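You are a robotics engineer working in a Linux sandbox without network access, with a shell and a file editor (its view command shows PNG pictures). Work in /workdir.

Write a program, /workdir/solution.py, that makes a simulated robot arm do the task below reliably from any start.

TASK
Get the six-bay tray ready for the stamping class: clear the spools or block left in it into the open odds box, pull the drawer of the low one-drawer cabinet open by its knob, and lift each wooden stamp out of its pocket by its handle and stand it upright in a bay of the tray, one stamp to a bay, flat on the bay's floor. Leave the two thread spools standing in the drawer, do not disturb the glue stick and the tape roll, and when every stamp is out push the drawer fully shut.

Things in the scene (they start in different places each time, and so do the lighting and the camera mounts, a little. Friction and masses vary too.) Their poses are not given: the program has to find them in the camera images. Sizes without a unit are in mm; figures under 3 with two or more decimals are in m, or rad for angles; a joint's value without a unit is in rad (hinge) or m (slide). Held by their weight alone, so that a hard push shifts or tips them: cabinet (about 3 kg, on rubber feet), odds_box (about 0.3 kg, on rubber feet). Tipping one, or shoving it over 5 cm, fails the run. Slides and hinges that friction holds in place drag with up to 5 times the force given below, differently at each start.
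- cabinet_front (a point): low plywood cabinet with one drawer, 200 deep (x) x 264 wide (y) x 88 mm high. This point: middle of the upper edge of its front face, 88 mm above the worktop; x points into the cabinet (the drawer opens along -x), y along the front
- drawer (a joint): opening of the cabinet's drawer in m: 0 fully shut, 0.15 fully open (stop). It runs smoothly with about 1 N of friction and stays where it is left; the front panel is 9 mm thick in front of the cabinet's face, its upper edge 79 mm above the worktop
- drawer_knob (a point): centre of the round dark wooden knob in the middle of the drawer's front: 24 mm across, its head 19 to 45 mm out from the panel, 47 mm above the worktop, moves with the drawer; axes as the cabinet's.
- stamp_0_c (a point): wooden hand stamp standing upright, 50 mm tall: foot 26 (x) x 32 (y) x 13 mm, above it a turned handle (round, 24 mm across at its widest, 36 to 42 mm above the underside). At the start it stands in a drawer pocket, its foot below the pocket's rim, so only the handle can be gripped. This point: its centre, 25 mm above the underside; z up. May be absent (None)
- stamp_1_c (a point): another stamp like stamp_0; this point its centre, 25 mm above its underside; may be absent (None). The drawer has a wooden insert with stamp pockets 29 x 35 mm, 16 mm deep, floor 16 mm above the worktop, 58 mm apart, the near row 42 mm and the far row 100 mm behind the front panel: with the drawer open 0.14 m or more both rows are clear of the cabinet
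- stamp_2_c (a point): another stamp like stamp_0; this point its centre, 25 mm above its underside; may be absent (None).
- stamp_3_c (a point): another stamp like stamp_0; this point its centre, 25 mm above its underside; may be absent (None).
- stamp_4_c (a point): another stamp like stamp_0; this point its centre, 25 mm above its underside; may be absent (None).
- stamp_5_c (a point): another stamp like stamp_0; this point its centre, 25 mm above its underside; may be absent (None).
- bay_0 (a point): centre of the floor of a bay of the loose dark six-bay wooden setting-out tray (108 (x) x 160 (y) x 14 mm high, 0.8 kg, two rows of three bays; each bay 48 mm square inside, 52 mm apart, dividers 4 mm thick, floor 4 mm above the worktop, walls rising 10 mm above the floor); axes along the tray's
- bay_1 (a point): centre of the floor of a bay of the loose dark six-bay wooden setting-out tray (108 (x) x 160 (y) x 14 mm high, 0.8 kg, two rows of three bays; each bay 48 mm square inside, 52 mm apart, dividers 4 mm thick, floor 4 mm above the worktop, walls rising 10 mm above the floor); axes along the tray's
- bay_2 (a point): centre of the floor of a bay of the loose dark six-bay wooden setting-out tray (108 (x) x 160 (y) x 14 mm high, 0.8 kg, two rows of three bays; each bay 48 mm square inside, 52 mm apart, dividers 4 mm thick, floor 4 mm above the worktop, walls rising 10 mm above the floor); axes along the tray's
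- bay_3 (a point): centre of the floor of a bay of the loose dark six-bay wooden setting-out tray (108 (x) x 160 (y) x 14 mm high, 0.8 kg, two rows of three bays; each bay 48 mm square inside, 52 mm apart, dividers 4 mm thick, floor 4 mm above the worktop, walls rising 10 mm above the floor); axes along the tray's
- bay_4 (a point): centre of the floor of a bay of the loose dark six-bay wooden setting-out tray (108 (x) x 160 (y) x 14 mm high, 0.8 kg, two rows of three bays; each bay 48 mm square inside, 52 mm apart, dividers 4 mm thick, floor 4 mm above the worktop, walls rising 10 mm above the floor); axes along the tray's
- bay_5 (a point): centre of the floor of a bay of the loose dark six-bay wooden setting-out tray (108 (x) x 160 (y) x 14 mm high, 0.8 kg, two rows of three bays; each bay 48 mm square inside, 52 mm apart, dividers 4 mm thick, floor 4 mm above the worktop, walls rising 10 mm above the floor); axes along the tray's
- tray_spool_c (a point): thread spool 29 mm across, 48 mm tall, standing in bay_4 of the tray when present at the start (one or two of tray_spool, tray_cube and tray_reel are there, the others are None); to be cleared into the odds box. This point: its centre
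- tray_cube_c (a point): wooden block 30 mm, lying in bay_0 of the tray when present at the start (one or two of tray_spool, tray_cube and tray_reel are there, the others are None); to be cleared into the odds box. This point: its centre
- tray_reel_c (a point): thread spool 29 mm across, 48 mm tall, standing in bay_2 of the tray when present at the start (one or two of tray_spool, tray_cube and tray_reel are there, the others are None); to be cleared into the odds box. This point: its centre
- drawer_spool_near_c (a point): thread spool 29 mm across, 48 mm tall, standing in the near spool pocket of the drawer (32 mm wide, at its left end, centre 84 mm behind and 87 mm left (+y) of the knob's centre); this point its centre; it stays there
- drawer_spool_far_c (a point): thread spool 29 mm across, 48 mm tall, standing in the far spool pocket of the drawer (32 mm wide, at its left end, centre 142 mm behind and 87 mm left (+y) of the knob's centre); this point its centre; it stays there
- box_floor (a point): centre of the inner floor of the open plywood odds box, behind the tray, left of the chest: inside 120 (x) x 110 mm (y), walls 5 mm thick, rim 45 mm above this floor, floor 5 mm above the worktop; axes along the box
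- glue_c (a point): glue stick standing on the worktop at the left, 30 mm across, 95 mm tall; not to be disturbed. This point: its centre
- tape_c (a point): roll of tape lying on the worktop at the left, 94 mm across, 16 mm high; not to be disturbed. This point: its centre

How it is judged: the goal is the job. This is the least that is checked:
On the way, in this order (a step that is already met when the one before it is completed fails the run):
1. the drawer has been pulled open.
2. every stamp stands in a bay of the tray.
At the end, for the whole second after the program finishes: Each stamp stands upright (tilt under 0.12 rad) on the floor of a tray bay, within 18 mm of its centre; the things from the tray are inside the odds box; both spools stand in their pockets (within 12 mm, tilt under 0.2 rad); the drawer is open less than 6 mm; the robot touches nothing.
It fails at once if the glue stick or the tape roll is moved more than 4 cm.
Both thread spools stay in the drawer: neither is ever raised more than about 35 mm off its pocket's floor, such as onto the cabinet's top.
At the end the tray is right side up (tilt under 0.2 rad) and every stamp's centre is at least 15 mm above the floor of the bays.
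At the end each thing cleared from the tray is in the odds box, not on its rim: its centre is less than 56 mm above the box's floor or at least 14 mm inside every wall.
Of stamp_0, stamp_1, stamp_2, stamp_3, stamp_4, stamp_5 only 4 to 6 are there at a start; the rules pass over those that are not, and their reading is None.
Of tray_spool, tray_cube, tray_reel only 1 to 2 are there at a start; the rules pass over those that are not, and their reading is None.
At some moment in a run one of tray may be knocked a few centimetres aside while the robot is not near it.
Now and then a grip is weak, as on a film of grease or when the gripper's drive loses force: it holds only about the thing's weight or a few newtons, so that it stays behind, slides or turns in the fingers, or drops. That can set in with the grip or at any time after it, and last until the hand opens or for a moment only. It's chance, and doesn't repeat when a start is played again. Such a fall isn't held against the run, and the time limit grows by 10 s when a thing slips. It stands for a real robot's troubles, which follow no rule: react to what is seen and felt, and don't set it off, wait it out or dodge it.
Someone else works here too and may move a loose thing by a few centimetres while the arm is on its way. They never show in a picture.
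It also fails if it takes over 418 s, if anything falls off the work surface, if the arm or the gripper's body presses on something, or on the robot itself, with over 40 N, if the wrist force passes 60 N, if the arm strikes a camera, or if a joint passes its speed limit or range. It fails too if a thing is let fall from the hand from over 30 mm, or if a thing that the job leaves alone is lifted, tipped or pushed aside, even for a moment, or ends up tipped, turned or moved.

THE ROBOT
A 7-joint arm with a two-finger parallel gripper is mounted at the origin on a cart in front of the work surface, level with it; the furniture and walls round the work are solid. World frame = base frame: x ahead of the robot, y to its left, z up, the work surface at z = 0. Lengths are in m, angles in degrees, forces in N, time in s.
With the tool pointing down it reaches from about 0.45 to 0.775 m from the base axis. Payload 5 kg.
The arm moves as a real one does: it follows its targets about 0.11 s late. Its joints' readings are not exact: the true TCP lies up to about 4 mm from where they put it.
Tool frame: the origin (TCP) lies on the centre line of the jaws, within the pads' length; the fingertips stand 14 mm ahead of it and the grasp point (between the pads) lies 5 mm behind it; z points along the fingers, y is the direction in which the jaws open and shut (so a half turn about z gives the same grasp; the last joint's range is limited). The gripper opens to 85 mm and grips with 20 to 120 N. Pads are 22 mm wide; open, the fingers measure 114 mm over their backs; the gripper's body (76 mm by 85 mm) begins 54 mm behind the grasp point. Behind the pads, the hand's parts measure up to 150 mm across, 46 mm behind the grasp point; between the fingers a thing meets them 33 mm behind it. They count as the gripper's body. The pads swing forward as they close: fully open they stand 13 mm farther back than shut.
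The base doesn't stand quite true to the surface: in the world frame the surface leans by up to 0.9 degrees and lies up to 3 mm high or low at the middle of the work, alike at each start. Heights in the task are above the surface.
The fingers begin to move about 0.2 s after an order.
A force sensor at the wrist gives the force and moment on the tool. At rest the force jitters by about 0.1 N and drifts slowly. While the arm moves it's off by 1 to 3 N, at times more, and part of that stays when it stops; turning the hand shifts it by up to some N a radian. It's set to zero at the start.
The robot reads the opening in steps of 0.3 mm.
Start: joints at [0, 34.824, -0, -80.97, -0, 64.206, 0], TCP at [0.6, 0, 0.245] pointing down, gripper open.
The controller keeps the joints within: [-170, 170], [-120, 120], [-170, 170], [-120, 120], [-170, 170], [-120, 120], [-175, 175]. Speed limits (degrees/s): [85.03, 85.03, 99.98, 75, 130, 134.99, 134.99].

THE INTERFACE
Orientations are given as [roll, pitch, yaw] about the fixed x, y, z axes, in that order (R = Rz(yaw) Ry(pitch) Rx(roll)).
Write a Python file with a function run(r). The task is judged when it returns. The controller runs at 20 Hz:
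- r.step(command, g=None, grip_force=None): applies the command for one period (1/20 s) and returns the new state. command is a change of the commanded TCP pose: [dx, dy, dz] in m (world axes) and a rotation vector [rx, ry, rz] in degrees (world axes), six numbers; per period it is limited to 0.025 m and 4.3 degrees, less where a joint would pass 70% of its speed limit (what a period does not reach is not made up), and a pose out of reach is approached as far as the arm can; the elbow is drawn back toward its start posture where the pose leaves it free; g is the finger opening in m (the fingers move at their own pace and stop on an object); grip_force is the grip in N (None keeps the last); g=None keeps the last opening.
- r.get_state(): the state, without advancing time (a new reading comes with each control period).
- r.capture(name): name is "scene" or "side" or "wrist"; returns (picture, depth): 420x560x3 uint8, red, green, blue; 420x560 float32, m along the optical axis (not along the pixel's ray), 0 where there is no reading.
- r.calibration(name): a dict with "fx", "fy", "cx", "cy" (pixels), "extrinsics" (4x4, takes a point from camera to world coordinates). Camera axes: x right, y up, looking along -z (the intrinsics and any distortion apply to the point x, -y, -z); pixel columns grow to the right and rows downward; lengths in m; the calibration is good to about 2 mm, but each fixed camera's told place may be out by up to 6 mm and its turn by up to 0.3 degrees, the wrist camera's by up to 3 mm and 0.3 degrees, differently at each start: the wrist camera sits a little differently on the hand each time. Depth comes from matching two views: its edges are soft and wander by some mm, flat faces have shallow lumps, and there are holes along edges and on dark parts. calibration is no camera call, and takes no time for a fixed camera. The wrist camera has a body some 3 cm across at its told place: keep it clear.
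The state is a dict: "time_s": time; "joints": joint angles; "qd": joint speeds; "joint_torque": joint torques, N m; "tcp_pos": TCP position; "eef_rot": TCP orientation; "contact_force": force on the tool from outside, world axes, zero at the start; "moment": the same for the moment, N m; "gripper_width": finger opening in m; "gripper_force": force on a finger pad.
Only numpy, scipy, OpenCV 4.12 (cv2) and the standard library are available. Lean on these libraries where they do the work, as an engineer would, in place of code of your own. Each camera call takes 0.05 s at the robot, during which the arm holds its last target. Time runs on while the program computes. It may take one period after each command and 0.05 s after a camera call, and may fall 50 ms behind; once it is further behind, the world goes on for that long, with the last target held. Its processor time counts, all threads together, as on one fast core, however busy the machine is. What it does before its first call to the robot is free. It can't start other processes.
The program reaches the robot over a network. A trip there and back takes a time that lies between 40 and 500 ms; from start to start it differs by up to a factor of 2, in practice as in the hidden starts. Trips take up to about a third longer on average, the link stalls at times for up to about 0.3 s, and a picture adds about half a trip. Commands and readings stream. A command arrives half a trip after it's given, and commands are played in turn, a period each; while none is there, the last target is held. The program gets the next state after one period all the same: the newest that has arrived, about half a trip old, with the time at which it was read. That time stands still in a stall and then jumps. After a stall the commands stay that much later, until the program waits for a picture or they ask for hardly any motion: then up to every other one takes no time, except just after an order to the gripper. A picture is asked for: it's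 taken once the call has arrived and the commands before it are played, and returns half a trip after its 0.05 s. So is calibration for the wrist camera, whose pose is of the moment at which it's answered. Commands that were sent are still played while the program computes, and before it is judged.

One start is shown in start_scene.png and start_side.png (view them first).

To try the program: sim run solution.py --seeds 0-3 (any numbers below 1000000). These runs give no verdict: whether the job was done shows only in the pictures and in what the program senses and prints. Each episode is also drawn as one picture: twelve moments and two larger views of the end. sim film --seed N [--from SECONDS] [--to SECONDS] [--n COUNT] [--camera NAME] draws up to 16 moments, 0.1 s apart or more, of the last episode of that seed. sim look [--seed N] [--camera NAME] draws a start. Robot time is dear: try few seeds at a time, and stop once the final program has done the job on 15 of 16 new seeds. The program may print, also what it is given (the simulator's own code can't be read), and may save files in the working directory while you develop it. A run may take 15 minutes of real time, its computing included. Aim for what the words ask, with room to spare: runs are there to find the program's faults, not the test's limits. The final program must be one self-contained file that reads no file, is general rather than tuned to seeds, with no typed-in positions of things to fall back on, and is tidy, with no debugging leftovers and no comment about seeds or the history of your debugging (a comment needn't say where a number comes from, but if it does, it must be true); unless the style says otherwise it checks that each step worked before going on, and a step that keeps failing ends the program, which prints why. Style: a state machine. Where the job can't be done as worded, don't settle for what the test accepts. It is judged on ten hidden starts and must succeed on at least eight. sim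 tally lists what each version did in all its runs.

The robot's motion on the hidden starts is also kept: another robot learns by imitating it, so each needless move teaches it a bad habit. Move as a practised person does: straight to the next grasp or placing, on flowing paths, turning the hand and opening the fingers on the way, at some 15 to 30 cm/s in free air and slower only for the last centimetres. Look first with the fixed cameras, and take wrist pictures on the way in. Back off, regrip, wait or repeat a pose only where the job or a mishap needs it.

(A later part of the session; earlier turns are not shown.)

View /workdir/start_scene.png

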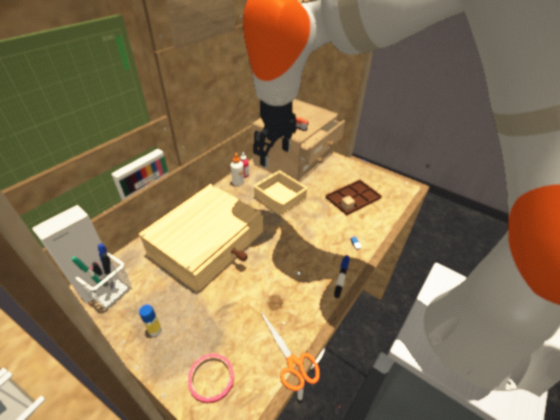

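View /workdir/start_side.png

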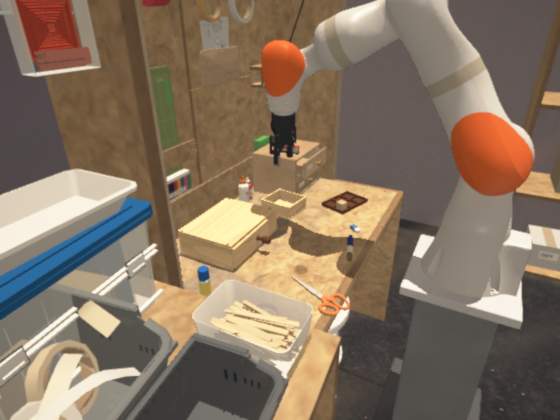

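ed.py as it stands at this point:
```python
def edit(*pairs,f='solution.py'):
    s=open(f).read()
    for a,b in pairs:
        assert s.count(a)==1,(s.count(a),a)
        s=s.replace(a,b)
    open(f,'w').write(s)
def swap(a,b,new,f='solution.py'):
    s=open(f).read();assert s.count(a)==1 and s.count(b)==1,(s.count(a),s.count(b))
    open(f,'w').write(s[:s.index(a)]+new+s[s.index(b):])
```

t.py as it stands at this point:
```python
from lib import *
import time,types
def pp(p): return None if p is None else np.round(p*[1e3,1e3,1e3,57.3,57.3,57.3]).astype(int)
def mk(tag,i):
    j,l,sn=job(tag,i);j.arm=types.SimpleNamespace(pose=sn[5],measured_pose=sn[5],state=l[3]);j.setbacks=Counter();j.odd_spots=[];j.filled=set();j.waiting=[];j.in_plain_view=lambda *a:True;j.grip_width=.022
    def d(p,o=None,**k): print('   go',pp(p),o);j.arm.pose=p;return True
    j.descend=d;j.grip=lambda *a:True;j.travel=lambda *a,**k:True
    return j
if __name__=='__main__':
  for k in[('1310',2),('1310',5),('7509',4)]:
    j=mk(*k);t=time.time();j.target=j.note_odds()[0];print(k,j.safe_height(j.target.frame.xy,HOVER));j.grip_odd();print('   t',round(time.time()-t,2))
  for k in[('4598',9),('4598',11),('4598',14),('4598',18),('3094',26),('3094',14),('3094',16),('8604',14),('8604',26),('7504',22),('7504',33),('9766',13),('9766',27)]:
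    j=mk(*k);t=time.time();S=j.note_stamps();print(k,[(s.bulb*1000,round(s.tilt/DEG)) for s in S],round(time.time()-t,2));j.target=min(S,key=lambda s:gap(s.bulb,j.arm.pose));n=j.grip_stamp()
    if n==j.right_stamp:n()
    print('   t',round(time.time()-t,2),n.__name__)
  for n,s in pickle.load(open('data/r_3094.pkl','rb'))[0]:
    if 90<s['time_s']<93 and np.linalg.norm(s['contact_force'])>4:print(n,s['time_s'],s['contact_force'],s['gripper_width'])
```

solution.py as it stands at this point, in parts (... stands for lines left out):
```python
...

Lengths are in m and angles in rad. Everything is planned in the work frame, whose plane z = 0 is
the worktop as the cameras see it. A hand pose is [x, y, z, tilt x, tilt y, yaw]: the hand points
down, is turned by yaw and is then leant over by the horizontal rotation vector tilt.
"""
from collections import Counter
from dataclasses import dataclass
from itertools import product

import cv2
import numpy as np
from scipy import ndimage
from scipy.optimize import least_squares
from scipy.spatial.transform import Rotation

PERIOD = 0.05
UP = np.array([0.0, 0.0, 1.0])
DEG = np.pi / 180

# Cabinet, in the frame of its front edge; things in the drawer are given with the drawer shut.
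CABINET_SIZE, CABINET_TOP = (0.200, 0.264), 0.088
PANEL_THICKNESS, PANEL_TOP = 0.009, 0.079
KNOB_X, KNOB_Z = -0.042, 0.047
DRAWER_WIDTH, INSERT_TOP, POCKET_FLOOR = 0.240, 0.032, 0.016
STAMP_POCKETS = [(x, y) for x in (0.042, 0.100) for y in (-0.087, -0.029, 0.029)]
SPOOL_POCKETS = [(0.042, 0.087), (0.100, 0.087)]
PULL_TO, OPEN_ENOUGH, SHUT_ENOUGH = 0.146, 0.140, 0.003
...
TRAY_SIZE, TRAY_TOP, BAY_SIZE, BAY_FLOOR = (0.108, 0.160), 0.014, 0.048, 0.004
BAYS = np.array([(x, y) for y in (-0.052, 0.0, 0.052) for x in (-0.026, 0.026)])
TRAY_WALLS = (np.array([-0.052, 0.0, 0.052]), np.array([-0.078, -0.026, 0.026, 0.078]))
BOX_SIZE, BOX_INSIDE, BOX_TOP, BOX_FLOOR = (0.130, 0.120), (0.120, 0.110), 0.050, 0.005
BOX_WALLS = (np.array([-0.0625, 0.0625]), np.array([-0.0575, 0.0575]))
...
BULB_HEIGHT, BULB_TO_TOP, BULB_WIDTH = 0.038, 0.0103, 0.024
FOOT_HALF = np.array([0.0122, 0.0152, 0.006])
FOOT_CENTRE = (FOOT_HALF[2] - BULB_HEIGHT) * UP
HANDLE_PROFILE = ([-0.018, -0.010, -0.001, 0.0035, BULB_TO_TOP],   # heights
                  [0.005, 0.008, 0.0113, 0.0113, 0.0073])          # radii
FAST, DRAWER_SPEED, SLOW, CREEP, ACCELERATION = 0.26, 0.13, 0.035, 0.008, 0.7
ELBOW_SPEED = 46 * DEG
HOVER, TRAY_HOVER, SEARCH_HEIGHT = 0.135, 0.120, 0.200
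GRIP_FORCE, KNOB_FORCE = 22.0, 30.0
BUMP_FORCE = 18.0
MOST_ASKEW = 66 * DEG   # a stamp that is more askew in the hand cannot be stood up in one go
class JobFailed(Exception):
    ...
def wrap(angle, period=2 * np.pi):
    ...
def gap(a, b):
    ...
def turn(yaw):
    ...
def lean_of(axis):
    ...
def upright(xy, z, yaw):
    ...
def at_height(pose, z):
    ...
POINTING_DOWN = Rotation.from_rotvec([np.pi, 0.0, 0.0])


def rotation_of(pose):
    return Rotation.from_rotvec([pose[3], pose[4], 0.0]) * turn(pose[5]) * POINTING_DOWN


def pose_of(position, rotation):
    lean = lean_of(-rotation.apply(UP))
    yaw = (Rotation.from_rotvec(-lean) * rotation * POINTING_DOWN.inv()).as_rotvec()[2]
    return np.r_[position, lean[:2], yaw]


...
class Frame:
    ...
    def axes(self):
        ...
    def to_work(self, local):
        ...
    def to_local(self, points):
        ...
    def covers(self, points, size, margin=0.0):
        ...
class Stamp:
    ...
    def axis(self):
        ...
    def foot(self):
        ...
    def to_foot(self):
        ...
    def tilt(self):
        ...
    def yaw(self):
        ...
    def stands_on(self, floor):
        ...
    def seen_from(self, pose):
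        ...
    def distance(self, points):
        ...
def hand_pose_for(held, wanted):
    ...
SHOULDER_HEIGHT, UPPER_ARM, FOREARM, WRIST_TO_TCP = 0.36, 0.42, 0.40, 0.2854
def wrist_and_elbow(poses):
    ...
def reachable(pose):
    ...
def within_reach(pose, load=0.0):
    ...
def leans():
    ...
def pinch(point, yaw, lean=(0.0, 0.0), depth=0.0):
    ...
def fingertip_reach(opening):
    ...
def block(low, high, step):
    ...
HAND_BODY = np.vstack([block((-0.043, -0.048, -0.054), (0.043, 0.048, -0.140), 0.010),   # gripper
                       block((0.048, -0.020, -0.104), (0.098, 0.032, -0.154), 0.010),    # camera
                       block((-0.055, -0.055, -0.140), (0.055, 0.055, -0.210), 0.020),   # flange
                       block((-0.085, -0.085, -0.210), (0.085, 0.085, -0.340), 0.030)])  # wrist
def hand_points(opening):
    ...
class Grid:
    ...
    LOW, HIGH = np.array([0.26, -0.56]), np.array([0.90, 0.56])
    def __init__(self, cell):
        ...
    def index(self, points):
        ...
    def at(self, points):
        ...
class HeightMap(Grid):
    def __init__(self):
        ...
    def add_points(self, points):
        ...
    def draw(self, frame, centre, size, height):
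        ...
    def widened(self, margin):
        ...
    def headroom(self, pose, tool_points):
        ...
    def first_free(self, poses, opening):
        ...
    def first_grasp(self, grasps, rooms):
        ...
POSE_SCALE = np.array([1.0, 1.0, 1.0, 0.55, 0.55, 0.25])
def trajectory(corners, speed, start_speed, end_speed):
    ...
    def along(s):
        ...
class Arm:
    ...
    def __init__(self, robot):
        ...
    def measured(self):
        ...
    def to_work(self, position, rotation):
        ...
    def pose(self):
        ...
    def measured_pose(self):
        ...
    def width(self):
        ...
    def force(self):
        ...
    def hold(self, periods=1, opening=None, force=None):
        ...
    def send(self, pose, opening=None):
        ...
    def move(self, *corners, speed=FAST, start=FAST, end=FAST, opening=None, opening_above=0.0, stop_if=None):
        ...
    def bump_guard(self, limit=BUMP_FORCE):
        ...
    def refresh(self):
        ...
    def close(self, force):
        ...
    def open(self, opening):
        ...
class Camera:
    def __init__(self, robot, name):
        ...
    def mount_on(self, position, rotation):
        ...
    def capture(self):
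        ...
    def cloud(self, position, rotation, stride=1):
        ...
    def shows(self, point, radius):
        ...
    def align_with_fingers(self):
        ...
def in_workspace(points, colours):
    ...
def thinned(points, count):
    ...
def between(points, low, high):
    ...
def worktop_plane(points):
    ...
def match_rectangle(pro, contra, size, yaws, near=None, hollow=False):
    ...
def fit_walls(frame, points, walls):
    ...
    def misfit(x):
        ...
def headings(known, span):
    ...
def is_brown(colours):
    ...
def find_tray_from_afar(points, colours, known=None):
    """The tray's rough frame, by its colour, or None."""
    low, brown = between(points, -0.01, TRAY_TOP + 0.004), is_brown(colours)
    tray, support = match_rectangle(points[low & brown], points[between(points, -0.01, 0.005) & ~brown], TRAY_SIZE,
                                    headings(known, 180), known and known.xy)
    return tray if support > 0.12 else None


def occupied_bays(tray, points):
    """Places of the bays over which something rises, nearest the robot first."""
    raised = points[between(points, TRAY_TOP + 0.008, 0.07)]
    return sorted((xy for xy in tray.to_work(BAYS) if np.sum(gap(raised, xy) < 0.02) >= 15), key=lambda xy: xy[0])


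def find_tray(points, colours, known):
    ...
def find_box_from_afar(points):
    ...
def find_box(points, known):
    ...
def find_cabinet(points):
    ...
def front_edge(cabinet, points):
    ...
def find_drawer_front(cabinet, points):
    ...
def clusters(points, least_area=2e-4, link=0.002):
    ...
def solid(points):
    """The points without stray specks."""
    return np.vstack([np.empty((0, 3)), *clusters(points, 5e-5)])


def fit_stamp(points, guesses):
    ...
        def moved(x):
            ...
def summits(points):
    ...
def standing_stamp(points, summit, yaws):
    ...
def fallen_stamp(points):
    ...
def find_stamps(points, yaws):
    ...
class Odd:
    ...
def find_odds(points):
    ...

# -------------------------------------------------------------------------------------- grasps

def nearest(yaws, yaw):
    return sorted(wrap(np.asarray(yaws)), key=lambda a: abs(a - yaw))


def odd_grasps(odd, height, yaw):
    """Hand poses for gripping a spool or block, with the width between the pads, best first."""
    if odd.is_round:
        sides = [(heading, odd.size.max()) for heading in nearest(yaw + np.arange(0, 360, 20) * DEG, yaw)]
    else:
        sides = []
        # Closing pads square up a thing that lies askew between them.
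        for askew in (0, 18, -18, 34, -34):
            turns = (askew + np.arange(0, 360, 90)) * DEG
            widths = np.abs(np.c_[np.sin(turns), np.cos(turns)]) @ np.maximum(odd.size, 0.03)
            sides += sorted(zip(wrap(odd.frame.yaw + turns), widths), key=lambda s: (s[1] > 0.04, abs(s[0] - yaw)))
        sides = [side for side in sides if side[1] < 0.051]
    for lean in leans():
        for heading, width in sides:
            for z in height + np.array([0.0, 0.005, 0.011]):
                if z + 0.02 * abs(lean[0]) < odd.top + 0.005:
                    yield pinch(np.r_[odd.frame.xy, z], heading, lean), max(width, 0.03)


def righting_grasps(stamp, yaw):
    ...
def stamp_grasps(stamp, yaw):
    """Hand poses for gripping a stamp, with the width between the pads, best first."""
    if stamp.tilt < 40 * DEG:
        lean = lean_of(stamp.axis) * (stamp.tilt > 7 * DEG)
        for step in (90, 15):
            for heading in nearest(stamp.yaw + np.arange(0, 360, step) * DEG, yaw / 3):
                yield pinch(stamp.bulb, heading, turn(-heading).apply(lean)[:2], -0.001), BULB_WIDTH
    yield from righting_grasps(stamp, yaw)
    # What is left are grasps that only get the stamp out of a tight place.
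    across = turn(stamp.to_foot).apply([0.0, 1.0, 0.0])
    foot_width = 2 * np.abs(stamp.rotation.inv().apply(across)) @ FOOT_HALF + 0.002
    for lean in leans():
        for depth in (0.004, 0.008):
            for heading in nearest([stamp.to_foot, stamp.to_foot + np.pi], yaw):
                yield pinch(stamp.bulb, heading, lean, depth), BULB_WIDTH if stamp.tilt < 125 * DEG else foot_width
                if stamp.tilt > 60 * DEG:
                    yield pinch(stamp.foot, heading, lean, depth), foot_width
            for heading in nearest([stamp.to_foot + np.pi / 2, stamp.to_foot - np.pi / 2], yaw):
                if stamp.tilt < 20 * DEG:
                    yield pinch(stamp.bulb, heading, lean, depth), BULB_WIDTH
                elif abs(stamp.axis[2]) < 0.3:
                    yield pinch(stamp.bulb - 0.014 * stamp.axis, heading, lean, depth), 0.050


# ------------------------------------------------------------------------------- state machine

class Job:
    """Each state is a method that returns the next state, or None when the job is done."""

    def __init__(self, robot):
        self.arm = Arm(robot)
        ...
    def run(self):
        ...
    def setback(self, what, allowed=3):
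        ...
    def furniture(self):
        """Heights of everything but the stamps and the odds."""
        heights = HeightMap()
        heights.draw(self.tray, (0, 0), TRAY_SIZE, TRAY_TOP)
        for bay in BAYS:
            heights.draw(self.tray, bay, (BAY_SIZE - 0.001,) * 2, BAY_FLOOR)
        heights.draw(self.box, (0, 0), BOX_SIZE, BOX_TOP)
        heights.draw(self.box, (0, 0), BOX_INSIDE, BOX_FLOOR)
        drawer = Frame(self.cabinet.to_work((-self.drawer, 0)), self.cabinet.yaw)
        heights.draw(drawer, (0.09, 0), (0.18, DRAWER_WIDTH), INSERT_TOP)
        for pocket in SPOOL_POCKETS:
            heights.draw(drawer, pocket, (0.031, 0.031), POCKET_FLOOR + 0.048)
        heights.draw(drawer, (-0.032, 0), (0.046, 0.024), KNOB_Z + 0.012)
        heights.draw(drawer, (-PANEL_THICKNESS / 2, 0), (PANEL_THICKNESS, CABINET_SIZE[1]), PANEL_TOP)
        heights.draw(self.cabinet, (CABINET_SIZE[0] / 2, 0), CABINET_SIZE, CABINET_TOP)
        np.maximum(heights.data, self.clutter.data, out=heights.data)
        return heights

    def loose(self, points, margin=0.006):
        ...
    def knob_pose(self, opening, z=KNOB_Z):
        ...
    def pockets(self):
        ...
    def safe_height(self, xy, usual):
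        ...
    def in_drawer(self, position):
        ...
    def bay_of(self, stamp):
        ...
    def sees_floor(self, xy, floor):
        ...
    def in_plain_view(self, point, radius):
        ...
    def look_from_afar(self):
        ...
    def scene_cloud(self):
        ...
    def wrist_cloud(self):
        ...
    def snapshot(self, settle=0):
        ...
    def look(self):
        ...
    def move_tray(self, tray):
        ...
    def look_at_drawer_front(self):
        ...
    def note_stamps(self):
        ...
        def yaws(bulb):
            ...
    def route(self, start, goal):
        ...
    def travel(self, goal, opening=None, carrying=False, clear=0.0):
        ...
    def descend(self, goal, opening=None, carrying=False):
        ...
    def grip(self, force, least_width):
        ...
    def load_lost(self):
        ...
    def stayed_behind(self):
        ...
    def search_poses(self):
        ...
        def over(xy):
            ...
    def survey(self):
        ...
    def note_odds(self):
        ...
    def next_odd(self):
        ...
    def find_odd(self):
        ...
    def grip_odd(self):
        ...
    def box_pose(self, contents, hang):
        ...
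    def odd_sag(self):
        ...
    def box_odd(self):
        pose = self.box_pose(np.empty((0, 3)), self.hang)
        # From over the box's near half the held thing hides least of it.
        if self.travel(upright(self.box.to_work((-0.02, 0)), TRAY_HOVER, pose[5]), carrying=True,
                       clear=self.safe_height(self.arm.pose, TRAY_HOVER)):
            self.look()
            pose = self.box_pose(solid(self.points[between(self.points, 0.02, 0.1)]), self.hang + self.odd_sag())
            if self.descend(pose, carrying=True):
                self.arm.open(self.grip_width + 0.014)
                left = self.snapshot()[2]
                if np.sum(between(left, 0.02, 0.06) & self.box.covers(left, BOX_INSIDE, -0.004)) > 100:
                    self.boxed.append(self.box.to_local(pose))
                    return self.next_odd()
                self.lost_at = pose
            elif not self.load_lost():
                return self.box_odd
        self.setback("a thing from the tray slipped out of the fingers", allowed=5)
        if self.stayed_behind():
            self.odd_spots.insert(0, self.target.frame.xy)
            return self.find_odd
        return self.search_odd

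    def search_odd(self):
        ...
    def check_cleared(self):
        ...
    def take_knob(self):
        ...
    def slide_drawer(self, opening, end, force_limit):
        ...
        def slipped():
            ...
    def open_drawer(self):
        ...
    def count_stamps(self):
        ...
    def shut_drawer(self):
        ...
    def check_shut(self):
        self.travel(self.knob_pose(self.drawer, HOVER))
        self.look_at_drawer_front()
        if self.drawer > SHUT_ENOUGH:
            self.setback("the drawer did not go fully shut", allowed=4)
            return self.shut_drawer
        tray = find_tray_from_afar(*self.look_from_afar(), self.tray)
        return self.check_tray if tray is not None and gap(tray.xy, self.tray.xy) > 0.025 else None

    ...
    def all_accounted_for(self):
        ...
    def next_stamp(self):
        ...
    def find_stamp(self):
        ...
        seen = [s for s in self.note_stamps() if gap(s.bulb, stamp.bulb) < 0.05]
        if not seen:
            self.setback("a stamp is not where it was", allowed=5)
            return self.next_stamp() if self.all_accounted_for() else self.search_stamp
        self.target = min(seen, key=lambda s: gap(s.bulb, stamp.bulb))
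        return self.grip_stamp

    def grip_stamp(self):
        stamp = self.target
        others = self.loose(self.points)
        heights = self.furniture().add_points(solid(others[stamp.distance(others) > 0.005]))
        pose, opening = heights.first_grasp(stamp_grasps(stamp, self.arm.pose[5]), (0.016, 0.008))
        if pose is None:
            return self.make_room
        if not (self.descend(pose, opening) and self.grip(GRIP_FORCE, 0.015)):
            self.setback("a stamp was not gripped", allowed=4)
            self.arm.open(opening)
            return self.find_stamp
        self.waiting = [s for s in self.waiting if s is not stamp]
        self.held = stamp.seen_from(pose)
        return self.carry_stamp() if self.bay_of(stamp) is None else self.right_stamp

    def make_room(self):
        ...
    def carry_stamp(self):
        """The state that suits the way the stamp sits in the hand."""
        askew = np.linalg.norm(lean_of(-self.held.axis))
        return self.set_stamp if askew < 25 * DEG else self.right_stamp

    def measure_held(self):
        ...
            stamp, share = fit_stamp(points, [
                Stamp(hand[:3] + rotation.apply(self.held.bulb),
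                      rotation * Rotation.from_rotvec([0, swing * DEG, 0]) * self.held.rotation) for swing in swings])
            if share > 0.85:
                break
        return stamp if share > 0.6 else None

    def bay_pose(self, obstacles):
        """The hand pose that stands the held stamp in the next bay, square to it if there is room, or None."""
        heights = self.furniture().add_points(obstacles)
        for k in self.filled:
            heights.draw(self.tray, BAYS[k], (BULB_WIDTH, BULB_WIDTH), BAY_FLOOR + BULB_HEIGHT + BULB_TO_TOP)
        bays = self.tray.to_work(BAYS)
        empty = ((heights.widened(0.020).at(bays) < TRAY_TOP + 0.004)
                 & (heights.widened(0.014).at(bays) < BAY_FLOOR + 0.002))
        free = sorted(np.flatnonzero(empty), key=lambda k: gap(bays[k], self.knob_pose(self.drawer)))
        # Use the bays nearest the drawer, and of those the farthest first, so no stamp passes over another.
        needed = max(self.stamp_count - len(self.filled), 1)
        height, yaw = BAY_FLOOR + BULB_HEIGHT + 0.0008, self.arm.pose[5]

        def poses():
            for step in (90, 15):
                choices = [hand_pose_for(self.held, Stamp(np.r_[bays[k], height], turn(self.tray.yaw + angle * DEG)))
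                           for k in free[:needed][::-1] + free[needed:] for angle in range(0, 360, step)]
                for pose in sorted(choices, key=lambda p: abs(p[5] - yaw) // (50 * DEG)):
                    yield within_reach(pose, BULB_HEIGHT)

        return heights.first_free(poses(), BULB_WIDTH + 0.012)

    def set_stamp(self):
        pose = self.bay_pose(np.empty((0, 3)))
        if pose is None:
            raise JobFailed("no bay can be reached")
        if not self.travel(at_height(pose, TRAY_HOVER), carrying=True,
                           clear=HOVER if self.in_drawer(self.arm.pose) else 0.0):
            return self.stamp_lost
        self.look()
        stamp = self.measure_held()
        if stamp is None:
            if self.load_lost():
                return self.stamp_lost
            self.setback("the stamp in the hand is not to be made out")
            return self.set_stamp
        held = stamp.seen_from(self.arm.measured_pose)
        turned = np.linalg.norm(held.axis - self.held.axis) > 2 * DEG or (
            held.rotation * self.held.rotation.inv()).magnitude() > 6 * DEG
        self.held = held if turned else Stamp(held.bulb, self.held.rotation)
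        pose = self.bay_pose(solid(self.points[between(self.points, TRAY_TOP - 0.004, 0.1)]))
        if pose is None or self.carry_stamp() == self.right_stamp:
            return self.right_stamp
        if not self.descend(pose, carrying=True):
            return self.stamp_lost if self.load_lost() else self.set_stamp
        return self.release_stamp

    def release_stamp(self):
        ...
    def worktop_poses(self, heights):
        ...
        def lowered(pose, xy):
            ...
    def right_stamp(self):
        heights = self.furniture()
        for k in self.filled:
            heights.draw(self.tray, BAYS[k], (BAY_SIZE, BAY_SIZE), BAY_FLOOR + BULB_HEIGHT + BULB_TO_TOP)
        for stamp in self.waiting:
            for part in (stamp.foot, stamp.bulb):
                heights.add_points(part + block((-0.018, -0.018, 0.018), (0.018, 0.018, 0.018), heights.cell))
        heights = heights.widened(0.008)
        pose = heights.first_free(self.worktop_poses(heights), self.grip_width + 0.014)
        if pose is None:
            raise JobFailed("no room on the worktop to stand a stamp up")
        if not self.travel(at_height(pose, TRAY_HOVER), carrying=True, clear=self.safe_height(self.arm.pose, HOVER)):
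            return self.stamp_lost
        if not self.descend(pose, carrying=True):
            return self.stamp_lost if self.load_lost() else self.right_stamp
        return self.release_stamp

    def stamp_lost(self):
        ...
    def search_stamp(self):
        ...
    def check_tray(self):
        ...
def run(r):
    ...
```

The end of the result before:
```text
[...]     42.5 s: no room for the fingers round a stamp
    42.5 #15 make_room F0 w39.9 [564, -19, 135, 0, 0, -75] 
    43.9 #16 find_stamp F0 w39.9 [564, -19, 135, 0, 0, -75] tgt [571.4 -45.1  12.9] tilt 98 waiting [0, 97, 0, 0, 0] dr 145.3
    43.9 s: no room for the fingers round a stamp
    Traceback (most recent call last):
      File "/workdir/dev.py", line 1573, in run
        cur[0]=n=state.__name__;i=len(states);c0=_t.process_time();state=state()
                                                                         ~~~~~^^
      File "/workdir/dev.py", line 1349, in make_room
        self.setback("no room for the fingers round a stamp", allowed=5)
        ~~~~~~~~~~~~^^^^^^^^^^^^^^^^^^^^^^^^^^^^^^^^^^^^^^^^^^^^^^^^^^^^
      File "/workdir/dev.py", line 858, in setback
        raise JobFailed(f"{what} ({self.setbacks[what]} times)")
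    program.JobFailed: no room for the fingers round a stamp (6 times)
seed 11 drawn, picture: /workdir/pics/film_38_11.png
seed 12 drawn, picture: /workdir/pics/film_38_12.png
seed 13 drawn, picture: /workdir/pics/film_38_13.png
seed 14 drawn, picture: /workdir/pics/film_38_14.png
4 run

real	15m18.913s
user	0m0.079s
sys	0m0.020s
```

```bash
cd /workdir; export OPENBLAS_NUM_THREADS=1; python3 - <<'E'
from ed import *
edit(("def odd_grasps(",'''def off_centre(pose):
    """The pose, and the same with the pads shifted to either side, for a thing that lies along a wall."""
    sideways = np.r_[rotation_of(pose).apply([1.0, 0.0, 0.0]), 0, 0, 0]
    return [pose + shift * sideways for shift in (0.0, 0.006, -0.006)]


def odd_grasps('''),
("""                    yield pinch(np.r_[odd.frame.xy, z], heading, lean), max(width, 0.03)
""","""                    pose = pinch(np.r_[odd.frame.xy, z], heading, lean)
                    yield from product([pose] if any(lean) else off_centre(pose), [max(width, 0.03)])
"""),
("yield pinch(stamp.bulb - 0.014 * stamp.axis, heading, lean, depth), 0.050","yield from product(off_centre(pinch(middle, heading, lean, depth)), [0.050])"),
("    for lean in leans():\n        for depth in (0.004, 0.008):","    middle = stamp.bulb - 0.014 * stamp.axis\n    for lean in leans():\n        for depth in (0.004, 0.008):"),
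)
E
python3 -c "
from t import *
for k in [('5156',11),('5156',13)]:
    j=mk(*k);S=j.note_stamps();j.target=min(S,key=lambda s:gap(s.bulb,j.arm.pose));n=j.grip_stamp();print(n.__name__)
sheet([('5156',11),('3094',30),('2677',21)])
"; awk 'length>120' solution.py
```

View /workdir/a.png

```text
make_room
make_room
```

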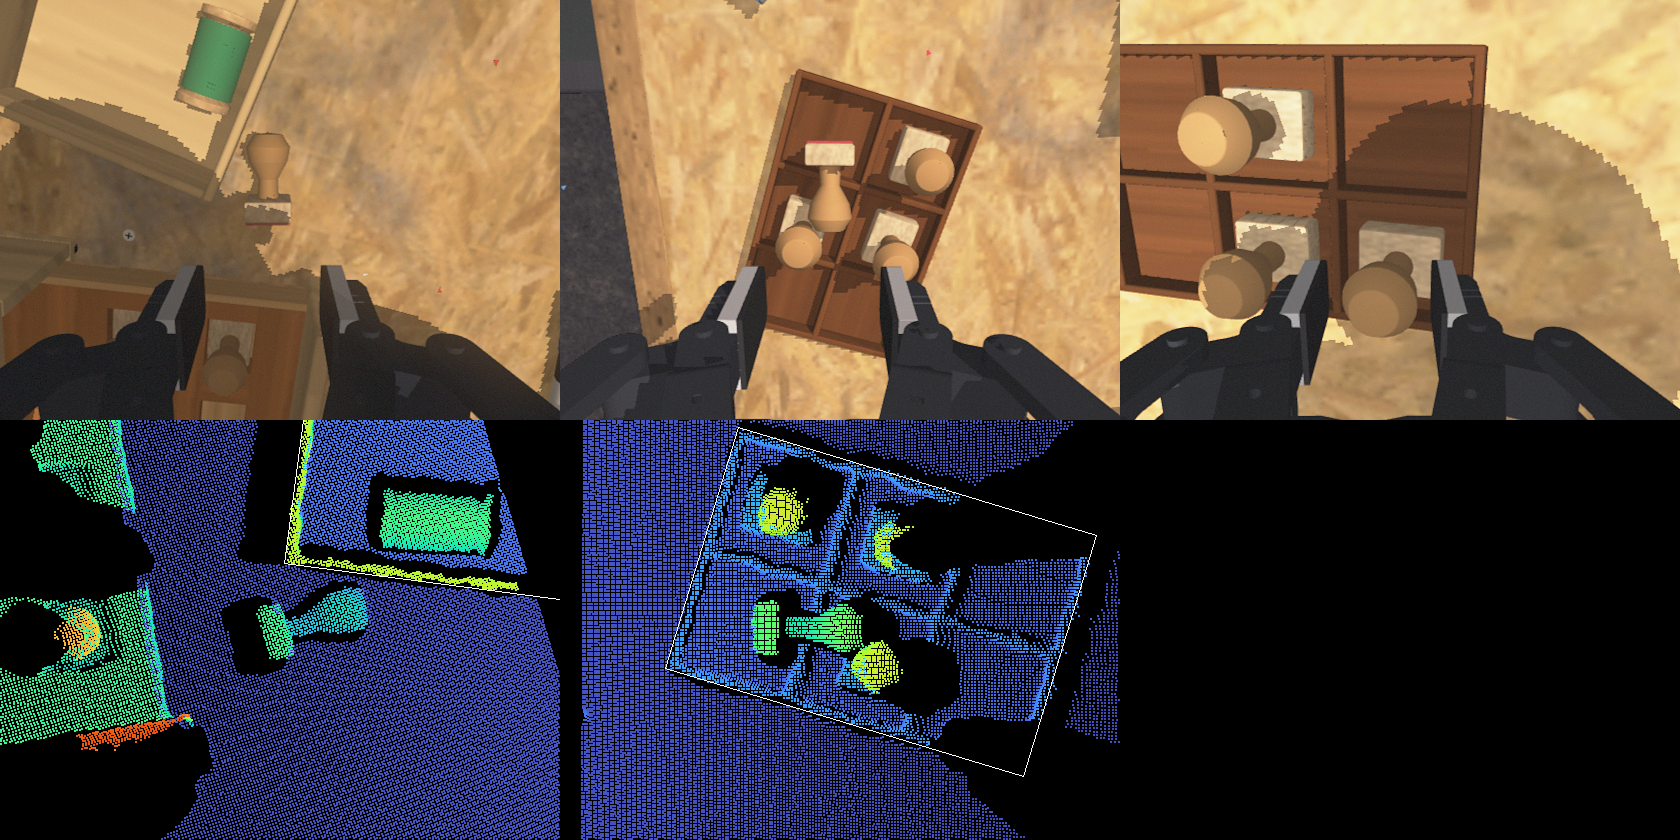

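```bash
cd /workdir; export OPENBLAS_NUM_THREADS=1; python3 - <<'E'
from ed import *
swap("    # What is left are grasps","# ------------------------------------------------------------------------------- state machine",'''    # What is left are grasps that only get the stamp out of a tight place: point, hand's yaw, width.
    across = turn(stamp.to_foot).apply([0.0, 1.0, 0.0])
    foot_width = 2 * np.abs(stamp.rotation.inv().apply(across)) @ FOOT_HALF + 0.002
    holds = [(stamp.bulb, stamp.to_foot, BULB_WIDTH if stamp.tilt < 125 * DEG else foot_width)]
    if stamp.tilt < 20 * DEG:
        holds.append((stamp.bulb, stamp.to_foot + np.pi / 2, BULB_WIDTH))
    if stamp.tilt > 60 * DEG:
        holds.append((stamp.foot, stamp.to_foot, foot_width))
    if abs(stamp.axis[2]) < 0.3:
        holds.append((stamp.bulb - 0.014 * stamp.axis, stamp.to_foot + np.pi / 2, 0.050))
    for lean, askew, depth, (point, square, width) in product(leans(), (0, 22, -22), (0.004, 0.008), holds):
        for heading in nearest(square + np.array([askew, askew + 180]) * DEG, yaw):
            pose = pinch(point, heading, lean, depth)
            yield from product([pose] if any(lean) else off_centre(pose), [width + 0.003 * bool(askew)])


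''')
E
python3 -c "
from t import *
for k in [('5156',11),('5156',13),('3834',26),('7504',22),('8604',26)]:
    j=mk(*k);S=j.note_stamps();j.target=min(S,key=lambda s:gap(s.bulb,j.arm.pose));t=time.time();n=j.grip_stamp();print(n.__name__,time.time()-t)
" && time sim run solution.py --seeds 100-107
```

```text
   go [562 -15  21   0   0 -51] 0.04573886393279426
right_stamp 0.4149153232574463
   go [563 -14  21   0   0 -53] 0.046097858319178925
right_stamp 0.38732409477233887
   go [ 432 -262   33    0    0   80] 0.04
right_stamp 0.2066354751586914
   go [524   9  21   0   0 -69] 0.04556486043603364
right_stamp 0.38524556159973145
   go [ 377 -275   30    0    0   76] 0.04461577069071774
right_stamp 0.30694580078125
seed 100: ran (91.5 s, 0.69 s of it while the program computed)
  peaks (forces smoothed over 0.04 s; joint_speed as a share of its limit): {'wrist_N': 6.26, 'joint_speed': 0.61}; upsets: ['tray knocked at 20.6 s']
  printed:
    34.3 s: the tray has moved 36 mm
    43.0 s: a stamp slipped out of the fingers
    Stopped: no bay can be reached.
seed 101: ran (79.23 s, 0.75 s of it while the program computed)
  peaks (forces smoothed over 0.04 s; joint_speed as a share of its limit): {'wrist_N': 18.26, 'joint_speed': 0.57}; upsets: ['tray knocked at 34.5 s']
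  printed:
    6.0 s: a thing from the tray slipped out of the fingers
    36.5 s: the tray has moved 48 mm
    Done: 1 in the odds box, 5 of 5 stamps in bays, drawer open 0.0 mm.
seed 102: ran (67.28 s, 0.54 s of it while the program computed)
  peaks (forces smoothed over 0.04 s; joint_speed as a share of its limit): {'wrist_N': 14.78, 'joint_speed': 0.57}; upsets: ['odds_box was moved 26 mm at 1.8 s', 'tray knocked at 58.8 s']
  printed:
    Done: 1 in the odds box, 4 of 4 stamps in bays, drawer open 0.0 mm.
seed 103: ran (72.11 s, 0.56 s of it while the program computed)
  peaks (forces smoothed over 0.04 s; joint_speed as a share of its limit): {'wrist_N': 17.55, 'joint_speed': 0.6}; upsets: ['odds_box was moved 18 mm at 1.3 s', 'tray knocked at 37.6 s']
  printed:
    40.3 s: the tray has moved 58 mm
    Done: 2 in the odds box, 4 of 4 stamps in bays, drawer open 0.0 mm.
seed 104: ran (94.92 s, 0.84 s of it while the program computed)
  peaks (forces smoothed over 0.04 s; joint_speed as a share of its limit): {'wrist_N': 7.55, 'joint_speed': 0.51}; upsets: ['tray knocked at 31.8 s']
  printed:
    6.7 s: a thing from the tray slipped out of the fingers
    38.4 s: the tray has moved 74 mm
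    Done: 2 in the odds box, 5 of 5 stamps in bays, drawer open 0.0 mm.
seed 105: ran (68.78 s, 0.45 s of it while the program computed)
  peaks (forces smoothed over 0.04 s; joint_speed as a share of its limit): {'wrist_N': 13.38, 'joint_speed': 0.51}; upsets: ['odds_box was moved 29 mm at 6.2 s', 'tray knocked at 50.5 s']
  printed:
    54.9 s: the tray has moved 31 mm
    Done: 1 in the odds box, 4 of 4 stamps in bays, drawer open 0.1 mm.
seed 106: ran (101.37 s, 0.38 s of it while the program computed)
  peaks (forces smoothed over 0.04 s; joint_speed as a share of its limit): {'wrist_N': 9.25, 'joint_speed': 0.61}; upsets: ['tray knocked at 58.9 s']
  printed:
    65.7 s: the tray has moved 24 mm
    Done: 2 in the odds box, 6 of 6 stamps in bays, drawer open 0.0 mm.
seed 107: ran (78.72 s, 0.8 s of it while the program computed)
  peaks (forces smoothed over 0.04 s; joint_speed as a share of its limit): {'wrist_N': 8.37, 'joint_speed': 0.44}; upsets: ['tray knocked at 20.1 s']
  printed:
    33.1 s: the tray has moved 38 mm
    Done: 2 in the odds box, 4 of 4 stamps in bays, drawer open 0.5 mm.
seed 100 drawn, picture: /workdir/pics/film_46_100.png
seed 101 drawn, picture: /workdir/pics/film_46_101.png
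seed 102 drawn, picture: /workdir/pics/film_46_102.png
seed 103 drawn, picture: /workdir/pics/film_46_103.png
seed 104 drawn, picture: /workdir/pics/film_46_104.png
seed 105 drawn, picture: /workdir/pics/film_46_105.png
seed 106 drawn, picture: /workdir/pics/film_46_106.png
seed 107 drawn, picture: /workdir/pics/film_46_107.png
8 run

real	11m36.598s
user	0m0.096s
sys	0m0.013s
```

View /workdir/pics/film_46_100.png

View /workdir/pics/film_46_102.png

```bash
cd /workdir; (cat solution.py; echo "STOP=lambda j,n:n=='release_stamp'"; cat harness.py) > dev.py; sim run dev.py --seeds 100 | cut -c1-150
```

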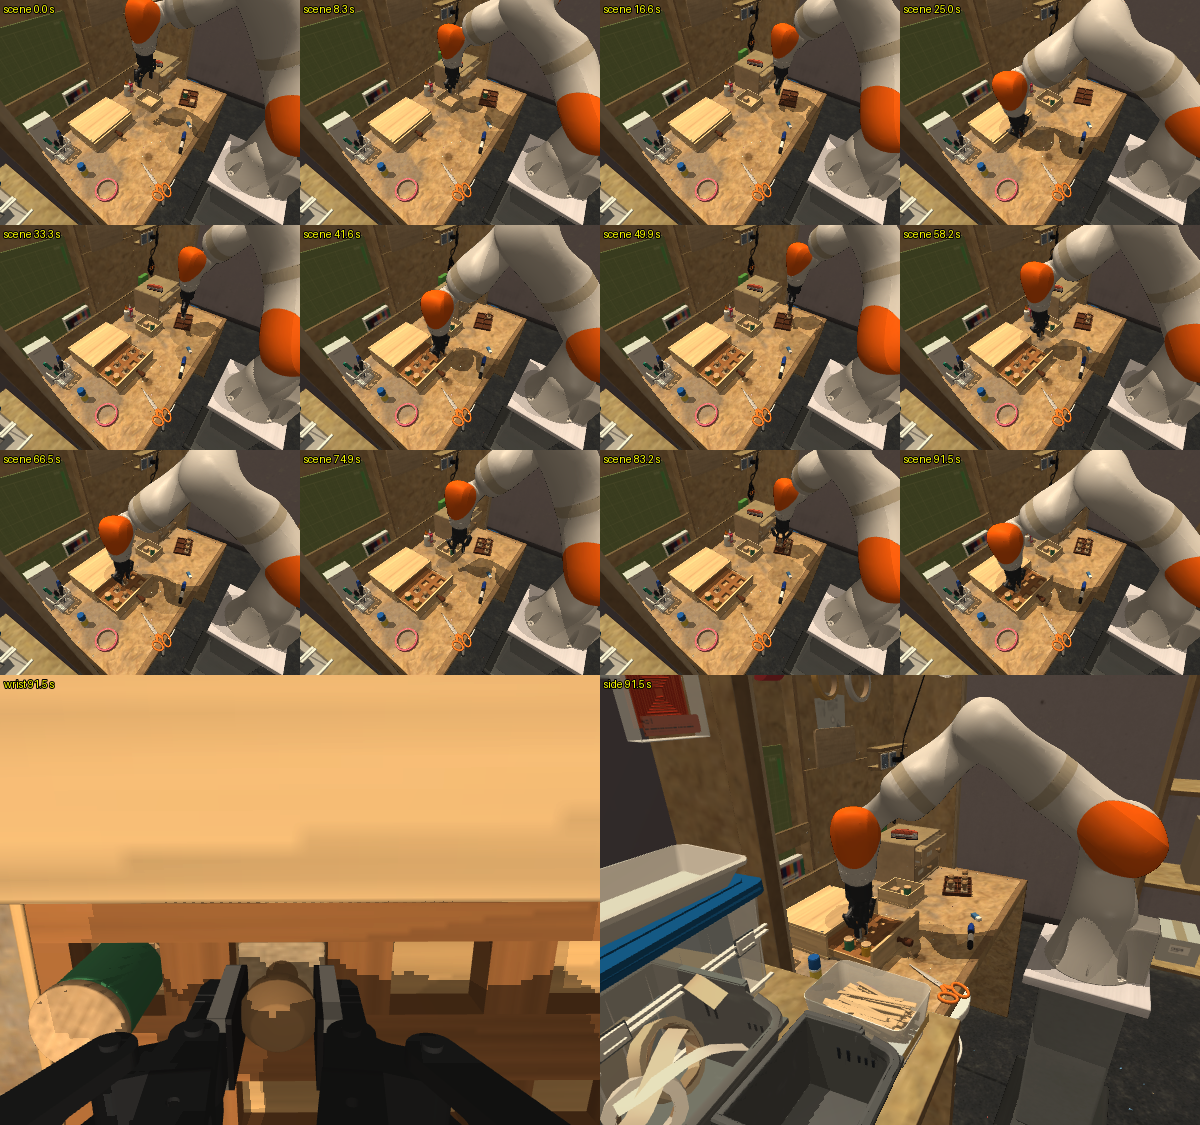

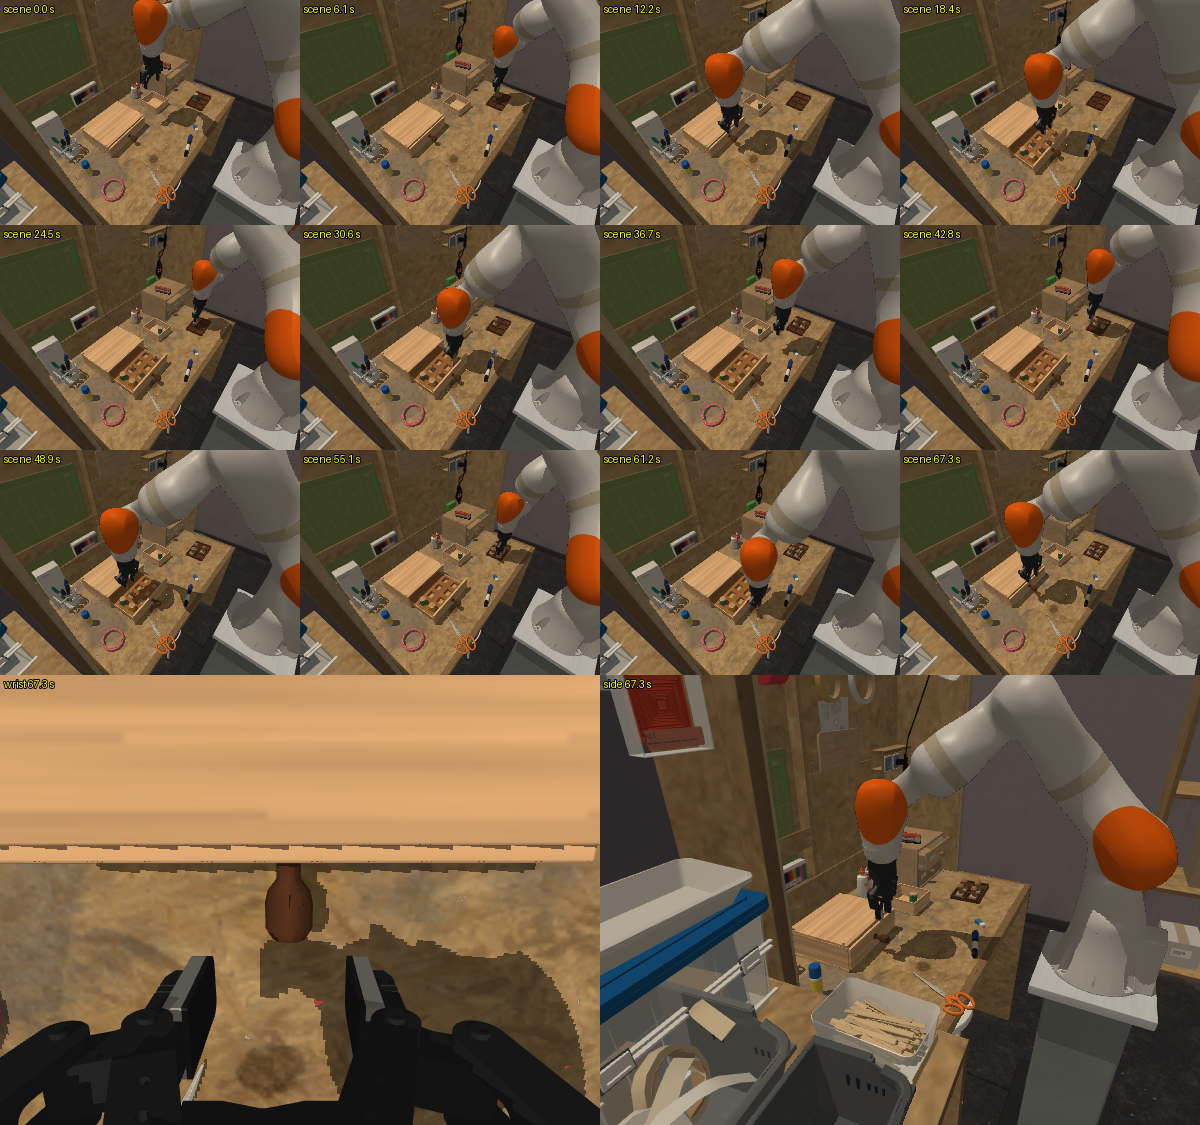

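```text
seed 100: ran (38.13 s, 0.53 s of it while the program computed)
  peaks (forces smoothed over 0.04 s; joint_speed as a share of its limit): {'wrist_N': 6.77, 'joint_speed': 0.61}; upsets: ['tray knocked at 20.6 s']
  printed:
    TAG 6985
    3.6 #2 find_odd F3 w49.9 [424, -244, 136, 0, 0, 18] [30.3 27.5] 34 False spots 1
    10.3 #4 box_odd F4 w43.6 [682, -107, 35, 0, 0, -4] 
    13.3 #5 find_odd F3 w49.9 [492, -284, 136, 0, 0, 19] [27.7 25.5] 52 True spots 0
    19.7 #7 box_odd F4 w42.5 [630, -103, 42, 0, 0, -4] 
    27.1 #9 open_drawer F8 w22.7 [463, 221, 47, 0, 0, -2] cab [650.8 213.3] -2.30 dr 146.0
    29.1 #10 count_stamps F3 w39.9 [546, 189, 135, 0, 0, -2] tgt [545.1 187.6  54.3] tilt 0 waiting [0, 0, 0, 0, 0, 0] dr 144.1
    34.6 s: the tray has moved 36 mm
    36.7 #12 release_stamp F1 w36.4 [496, -348, 42, 0, 0, 19] {0} w5
    DONE 2 1 6
seed 100 drawn, picture: /workdir/pics/film_47_100.png
1 run
```

```bash
cd /workdir; export OPENBLAS_NUM_THREADS=1; python3 - <<'E'
from ed import *
edit(("import product","import chain, product"),
("""    def grip_stamp(self):""",'''    def grasps_for_next_bay(self, stamp):
        """Grasps of a standing stamp that suit a free bay: beside a tall thing the hand has to lean back."""
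        if stamp.tilt < 7 * DEG:
            for back in np.array([0, 15, 25, 33]) * DEG:
                grasp = pinch(stamp.bulb, wrap(stamp.yaw, np.pi / 2), (0.0, -back), -0.001)
                place = self.bay_pose(stamp.seen_from(grasp))
                if place is not None and abs(place[5] - self.tray.yaw) < 40 * DEG:
                    yield grasp, BULB_WIDTH

    def grip_stamp(self):'''),
("""        pose, opening = heights.first_grasp(stamp_grasps(stamp, self.arm.pose[5]), (0.016, 0.008))
""","""        grasps = chain(self.grasps_for_next_bay(stamp), stamp_grasps(stamp, self.arm.pose[5]))
        pose, opening = heights.first_grasp(grasps, (0.016, 0.008))
"""),
("def bay_pose(self, obstacles):","def bay_pose(self, held, obstacles=NO_POINTS):"),
("hand_pose_for(self.held, Stamp","hand_pose_for(held, Stamp"),
("self.bay_pose(np.empty((0, 3)))","self.bay_pose(self.held)"),
("self.bay_pose(solid(","self.bay_pose(self.held, solid("),
("self.box_pose(np.empty((0, 3)),","self.box_pose(NO_POINTS,"),
("np.vstack([np.empty((0, 3)), *","np.vstack([NO_POINTS, *"),
("DEG = np.pi / 180\n","DEG = np.pi / 180\nNO_POINTS = np.empty((0, 3))\n"),
("if askew < 25 * DEG","if askew < 37 * DEG"),
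("""        if not self.travel(at_height(pose, TRAY_HOVER), carrying=True,
                           clear=HOVER if self.in_drawer(self.arm.pose) else 0.0):""","""        if not self.travel(drawn_back(pose, TRAY_HOVER), carrying=True,
                           clear=HOVER if self.in_drawer(self.arm.pose) else 0.0):"""),
("def pose_of(",'''def drawn_back(pose, z):
    """The pose moved back along the fingers up to the height z."""
    ahead = rotation_of(pose).apply(UP)
    return np.r_[pose[:3] + ahead * (z - pose[2]) / ahead[2], pose[3:]]


def pose_of('''),
("""        heights = HeightMap()
        heights.draw(self.tray, (0, 0), TRAY_SIZE, TRAY_TOP)""","""        heights = HeightMap()
        heights.data[:] = self.clutter.data
        heights.draw(self.tray, (0, 0), TRAY_SIZE, TRAY_TOP)"""),
("        np.maximum(heights.data, self.clutter.data, out=heights.data)\n","        np.maximum(heights.data, self.clutter.data, out=heights.data, where=self.clutter.data > BOX_TOP)\n"),
("""        tray = find_tray_from_afar(*self.look_from_afar(), self.tray)
        return self.check_tray if tray is not None and gap(tray.xy, self.tray.xy) > 0.025 else None
""",'''        return self.last_glance

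    def last_glance(self):
        """Go back to the tray only if it has been knocked and its stamps do not all seem to stand."""
        points, colours = self.look_from_afar()
        tray = find_tray_from_afar(points, colours, self.tray) or self.tray
        knocked = gap(tray.xy, self.tray.xy) > 0.015
        self.move_tray(tray)
        standing = occupied_bays(tray, points[points[:, 2] > BAY_FLOOR + 0.035], least=4)
        return self.check_tray if knocked and len(standing) < self.stamp_count else None
'''),
("def occupied_bays(tray, points):","def occupied_bays(tray, points, least=15):"),("0.02) >= 15)","0.02) >= least)"),
)
E
python3 -c "
from t import *
for dx in(0,.015,.03,.045):
    j=mk('6985',10);S=j.note_stamps();j.tray=Frame(**one('6985',11)[1][2]['tray']);j.tray.xy=j.tray.xy+[dx,0];j.filled={0,2,3,4,5};j.stamp_count=6
    for s in S[:2]:
        j.target=s;t=time.time();j.grip_stamp();print(dx,pp(j.bay_pose(j.held)),round(time.time()-t,2))
"; awk 'length>120' solution.py; cat solution.py harness.py | sed 's/^        return self.check_tray if knocked/        print("standing",len(standing),[int(np.sum(gap(points[between(points,.039,.07)],b)<.02)) for b in tray.to_work(BAYS)])\n&/' > dev.py; sim run dev.py --seeds 100,102 | cut -c1-150
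```

```text
   go [547 187  54  -1 -15  -2] 0.04
0 [ 547 -331   42    5  -14   19] 0.19
   go [549 245  54  -1 -15  -2] 0.04
0 [ 547 -331   42    5  -14   19] 0.19
   go [545 188  53   0   0  -2] 0.04
0.015 None 0.25
   go [547 246  53   0   0  -2] 0.04
0.015 None 0.24
   go [545 188  53   0   0  -2] 0.04
0.03 None 0.09
   go [547 246  53   0   0  -2] 0.04
0.03 None 0.09
   go [545 188  53   0   0  -2] 0.04
0.045 None 0.08
   go [547 246  53   0   0  -2] 0.04
0.045 None 0.08
seed 100: ran (108.66 s, 0.72 s of it while the program computed)
  peaks (forces smoothed over 0.04 s; joint_speed as a share of its limit): {'wrist_N': 6.91, 'joint_speed': 0.61}; upsets: ['tray knocked at 20.6 s']
  printed:
    TAG 6985
    3.5 #2 find_odd F2 w49.9 [424, -244, 136, 0, 0, 18] [30.1 28.4] 34 False spots 1
    5.5 #2 grip_odd F25 w29.6 [428, -254, 31, 0, 0, 13] 
    10.2 #4 box_odd F5 w43.6 [681, -107, 35, 0, 0, -4] 
    13.2 #5 find_odd F3 w49.9 [493, -284, 136, 0, 0, 19] [28.2 25. ] 52 True spots 0
    19.5 #7 box_odd F4 w42.5 [630, -103, 42, 0, 0, -4] 
    26.8 #9 open_drawer F14 w22.7 [463, 221, 47, 0, 0, -2] cab [651.  213.3] -2.34 dr 146.0
    28.8 #10 count_stamps F3 w39.9 [546, 189, 135, 0, 0, -2] tgt [545.3 187.6  54.3] tilt 0 waiting [0, 0, 0, 0, 0, 0] dr 144.3
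    34.3 s: the tray has moved 36 mm
    36.4 #12 release_stamp F2 w36.4 [496, -348, 42, 0, 0, 19] {0} w5
    47.1 #15 release_stamp F1 w36.4 [479, -299, 42, 0, 0, 19] {0, 2} w4
    57.4 #18 release_stamp F2 w36.4 [462, -250, 42, 0, 0, 19] {0, 2, 4} w3
    63.4 #19 grip_stamp F3 w22.4 [605, 186, 54, -1, -15, -2] 
    68.2 #20 set_stamp F3 w23.2 [547, -331, 42, 5, -14, 19] held [-1.6 -0.  -1.2] ax [14.8  0. ]
    69.0 #21 release_stamp F2 w36.4 [547, -331, 42, 5, -14, 19] {0, 1, 2, 4} w2
    75.4 #22 grip_stamp F4 w22.4 [549, 246, 54, -1, -15, -2] 
    81.1 #23 set_stamp F5 w22.4 [530, -282, 42, 5, -14, 19] held [-1.5  0.1 -1.2] ax [14.8  0. ]
    81.9 #24 release_stamp F1 w36.4 [530, -282, 42, 5, -14, 19] {0, 1, 2, 3, 4} w1
    89.0 #25 grip_stamp F3 w22.4 [607, 244, 54, -1, -15, -2] 
    94.5 #26 set_stamp F5 w23.0 [513, -232, 42, 5, -14, 19] held [-1.5 -0.  -1.3] ax [14.8  0. ]
    95.3 #27 release_stamp F1 w36.4 [513, -232, 42, 5, -14, 19] {0, 1, 2, 3, 4, 5} w0
    97.5 #28 check_tray F2 w45.1 [473, -246, 160, 0, 0, 19] {0, 1, 2, 3, 4, 5} w0
    105.0 #29 shut_drawer F12 w22.7 [609, 215, 47, 0, 0, -2] cab [651. 213.] -2.18 dr 0.3
    106.6 #30 check_shut F7 w45.1 [609, 215, 135, 0, 0, -2] cab [650.6 212.3] -1.96 dr 0.0
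    standing 6 [5, 7, 9, 14, 7, 16]
    107.1 #31 last_glance F0 w45.1 [609, 215, 135, 0, 0, -2] 
    DONE 2 6 6
seed 102: ran (70.11 s, 0.7 s of it while the program computed)
  peaks (forces smoothed over 0.04 s; joint_speed as a share of its limit): {'wrist_N': 13.46, 'joint_speed': 0.57}; upsets: ['odds_box was moved 26 m
  printed:
    TAG 6413
    3.1 #2 find_odd F2 w49.9 [481, -299, 136, 0, 0, 2] [26.8 26.2] 52 True spots 0
    9.4 #4 box_odd F4 w42.5 [615, -94, 42, 0, 0, -2] 
    16.5 #6 open_drawer F6 w22.7 [416, 201, 47, 0, 0, 2] cab [603.7 206.6] 1.58 dr 146.0
    18.4 #7 count_stamps F6 w39.9 [501, 175, 135, 0, 0, 2] tgt [500.  173.8  54.3] tilt 0 waiting [0, 0, 0, 0] dr 145.0
    25.1 #9 release_stamp F1 w36.4 [481, -306, 42, 0, 0, 3] {3} w3
    34.7 #12 release_stamp F1 w36.4 [428, -308, 42, 0, 0, 3] {2, 3} w2
    45.1 #15 release_stamp F1 w36.4 [478, -253, 42, 0, 0, 3] {2, 3, 5} w1
    55.3 #18 release_stamp F1 w36.4 [426, -256, 42, 0, 0, 3] {2, 3, 4, 5} w0
    56.9 #19 check_tray F2 w45.1 [426, -256, 160, 0, 0, 3] {2, 3, 4, 5} w0
    64.0 #20 shut_drawer F14 w22.7 [561, 206, 47, 0, 0, 2] cab [603.7 206.9] 1.79 dr 0.3
    65.5 #21 check_shut F13 w45.1 [561, 206, 134, 0, 0, 2] cab [603.4 205.4] 1.95 dr 0.0
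    65.8 s: the tray has moved 19 mm
    standing 3 [0, 0, 12, 4, 13, 2]
    65.8 #22 last_glance F0 w45.1 [561, 206, 134, 0, 0, 2] 
    68.6 #23 check_tray F3 w45.1 [452, -243, 163, 0, 0, 3] {2, 3, 4, 5} w0
    DONE 1 4 4
seed 100 drawn, picture: /workdir/pics/film_49_100.png
seed 102 drawn, picture: /workdir/pics/film_49_102.png
2 run
```

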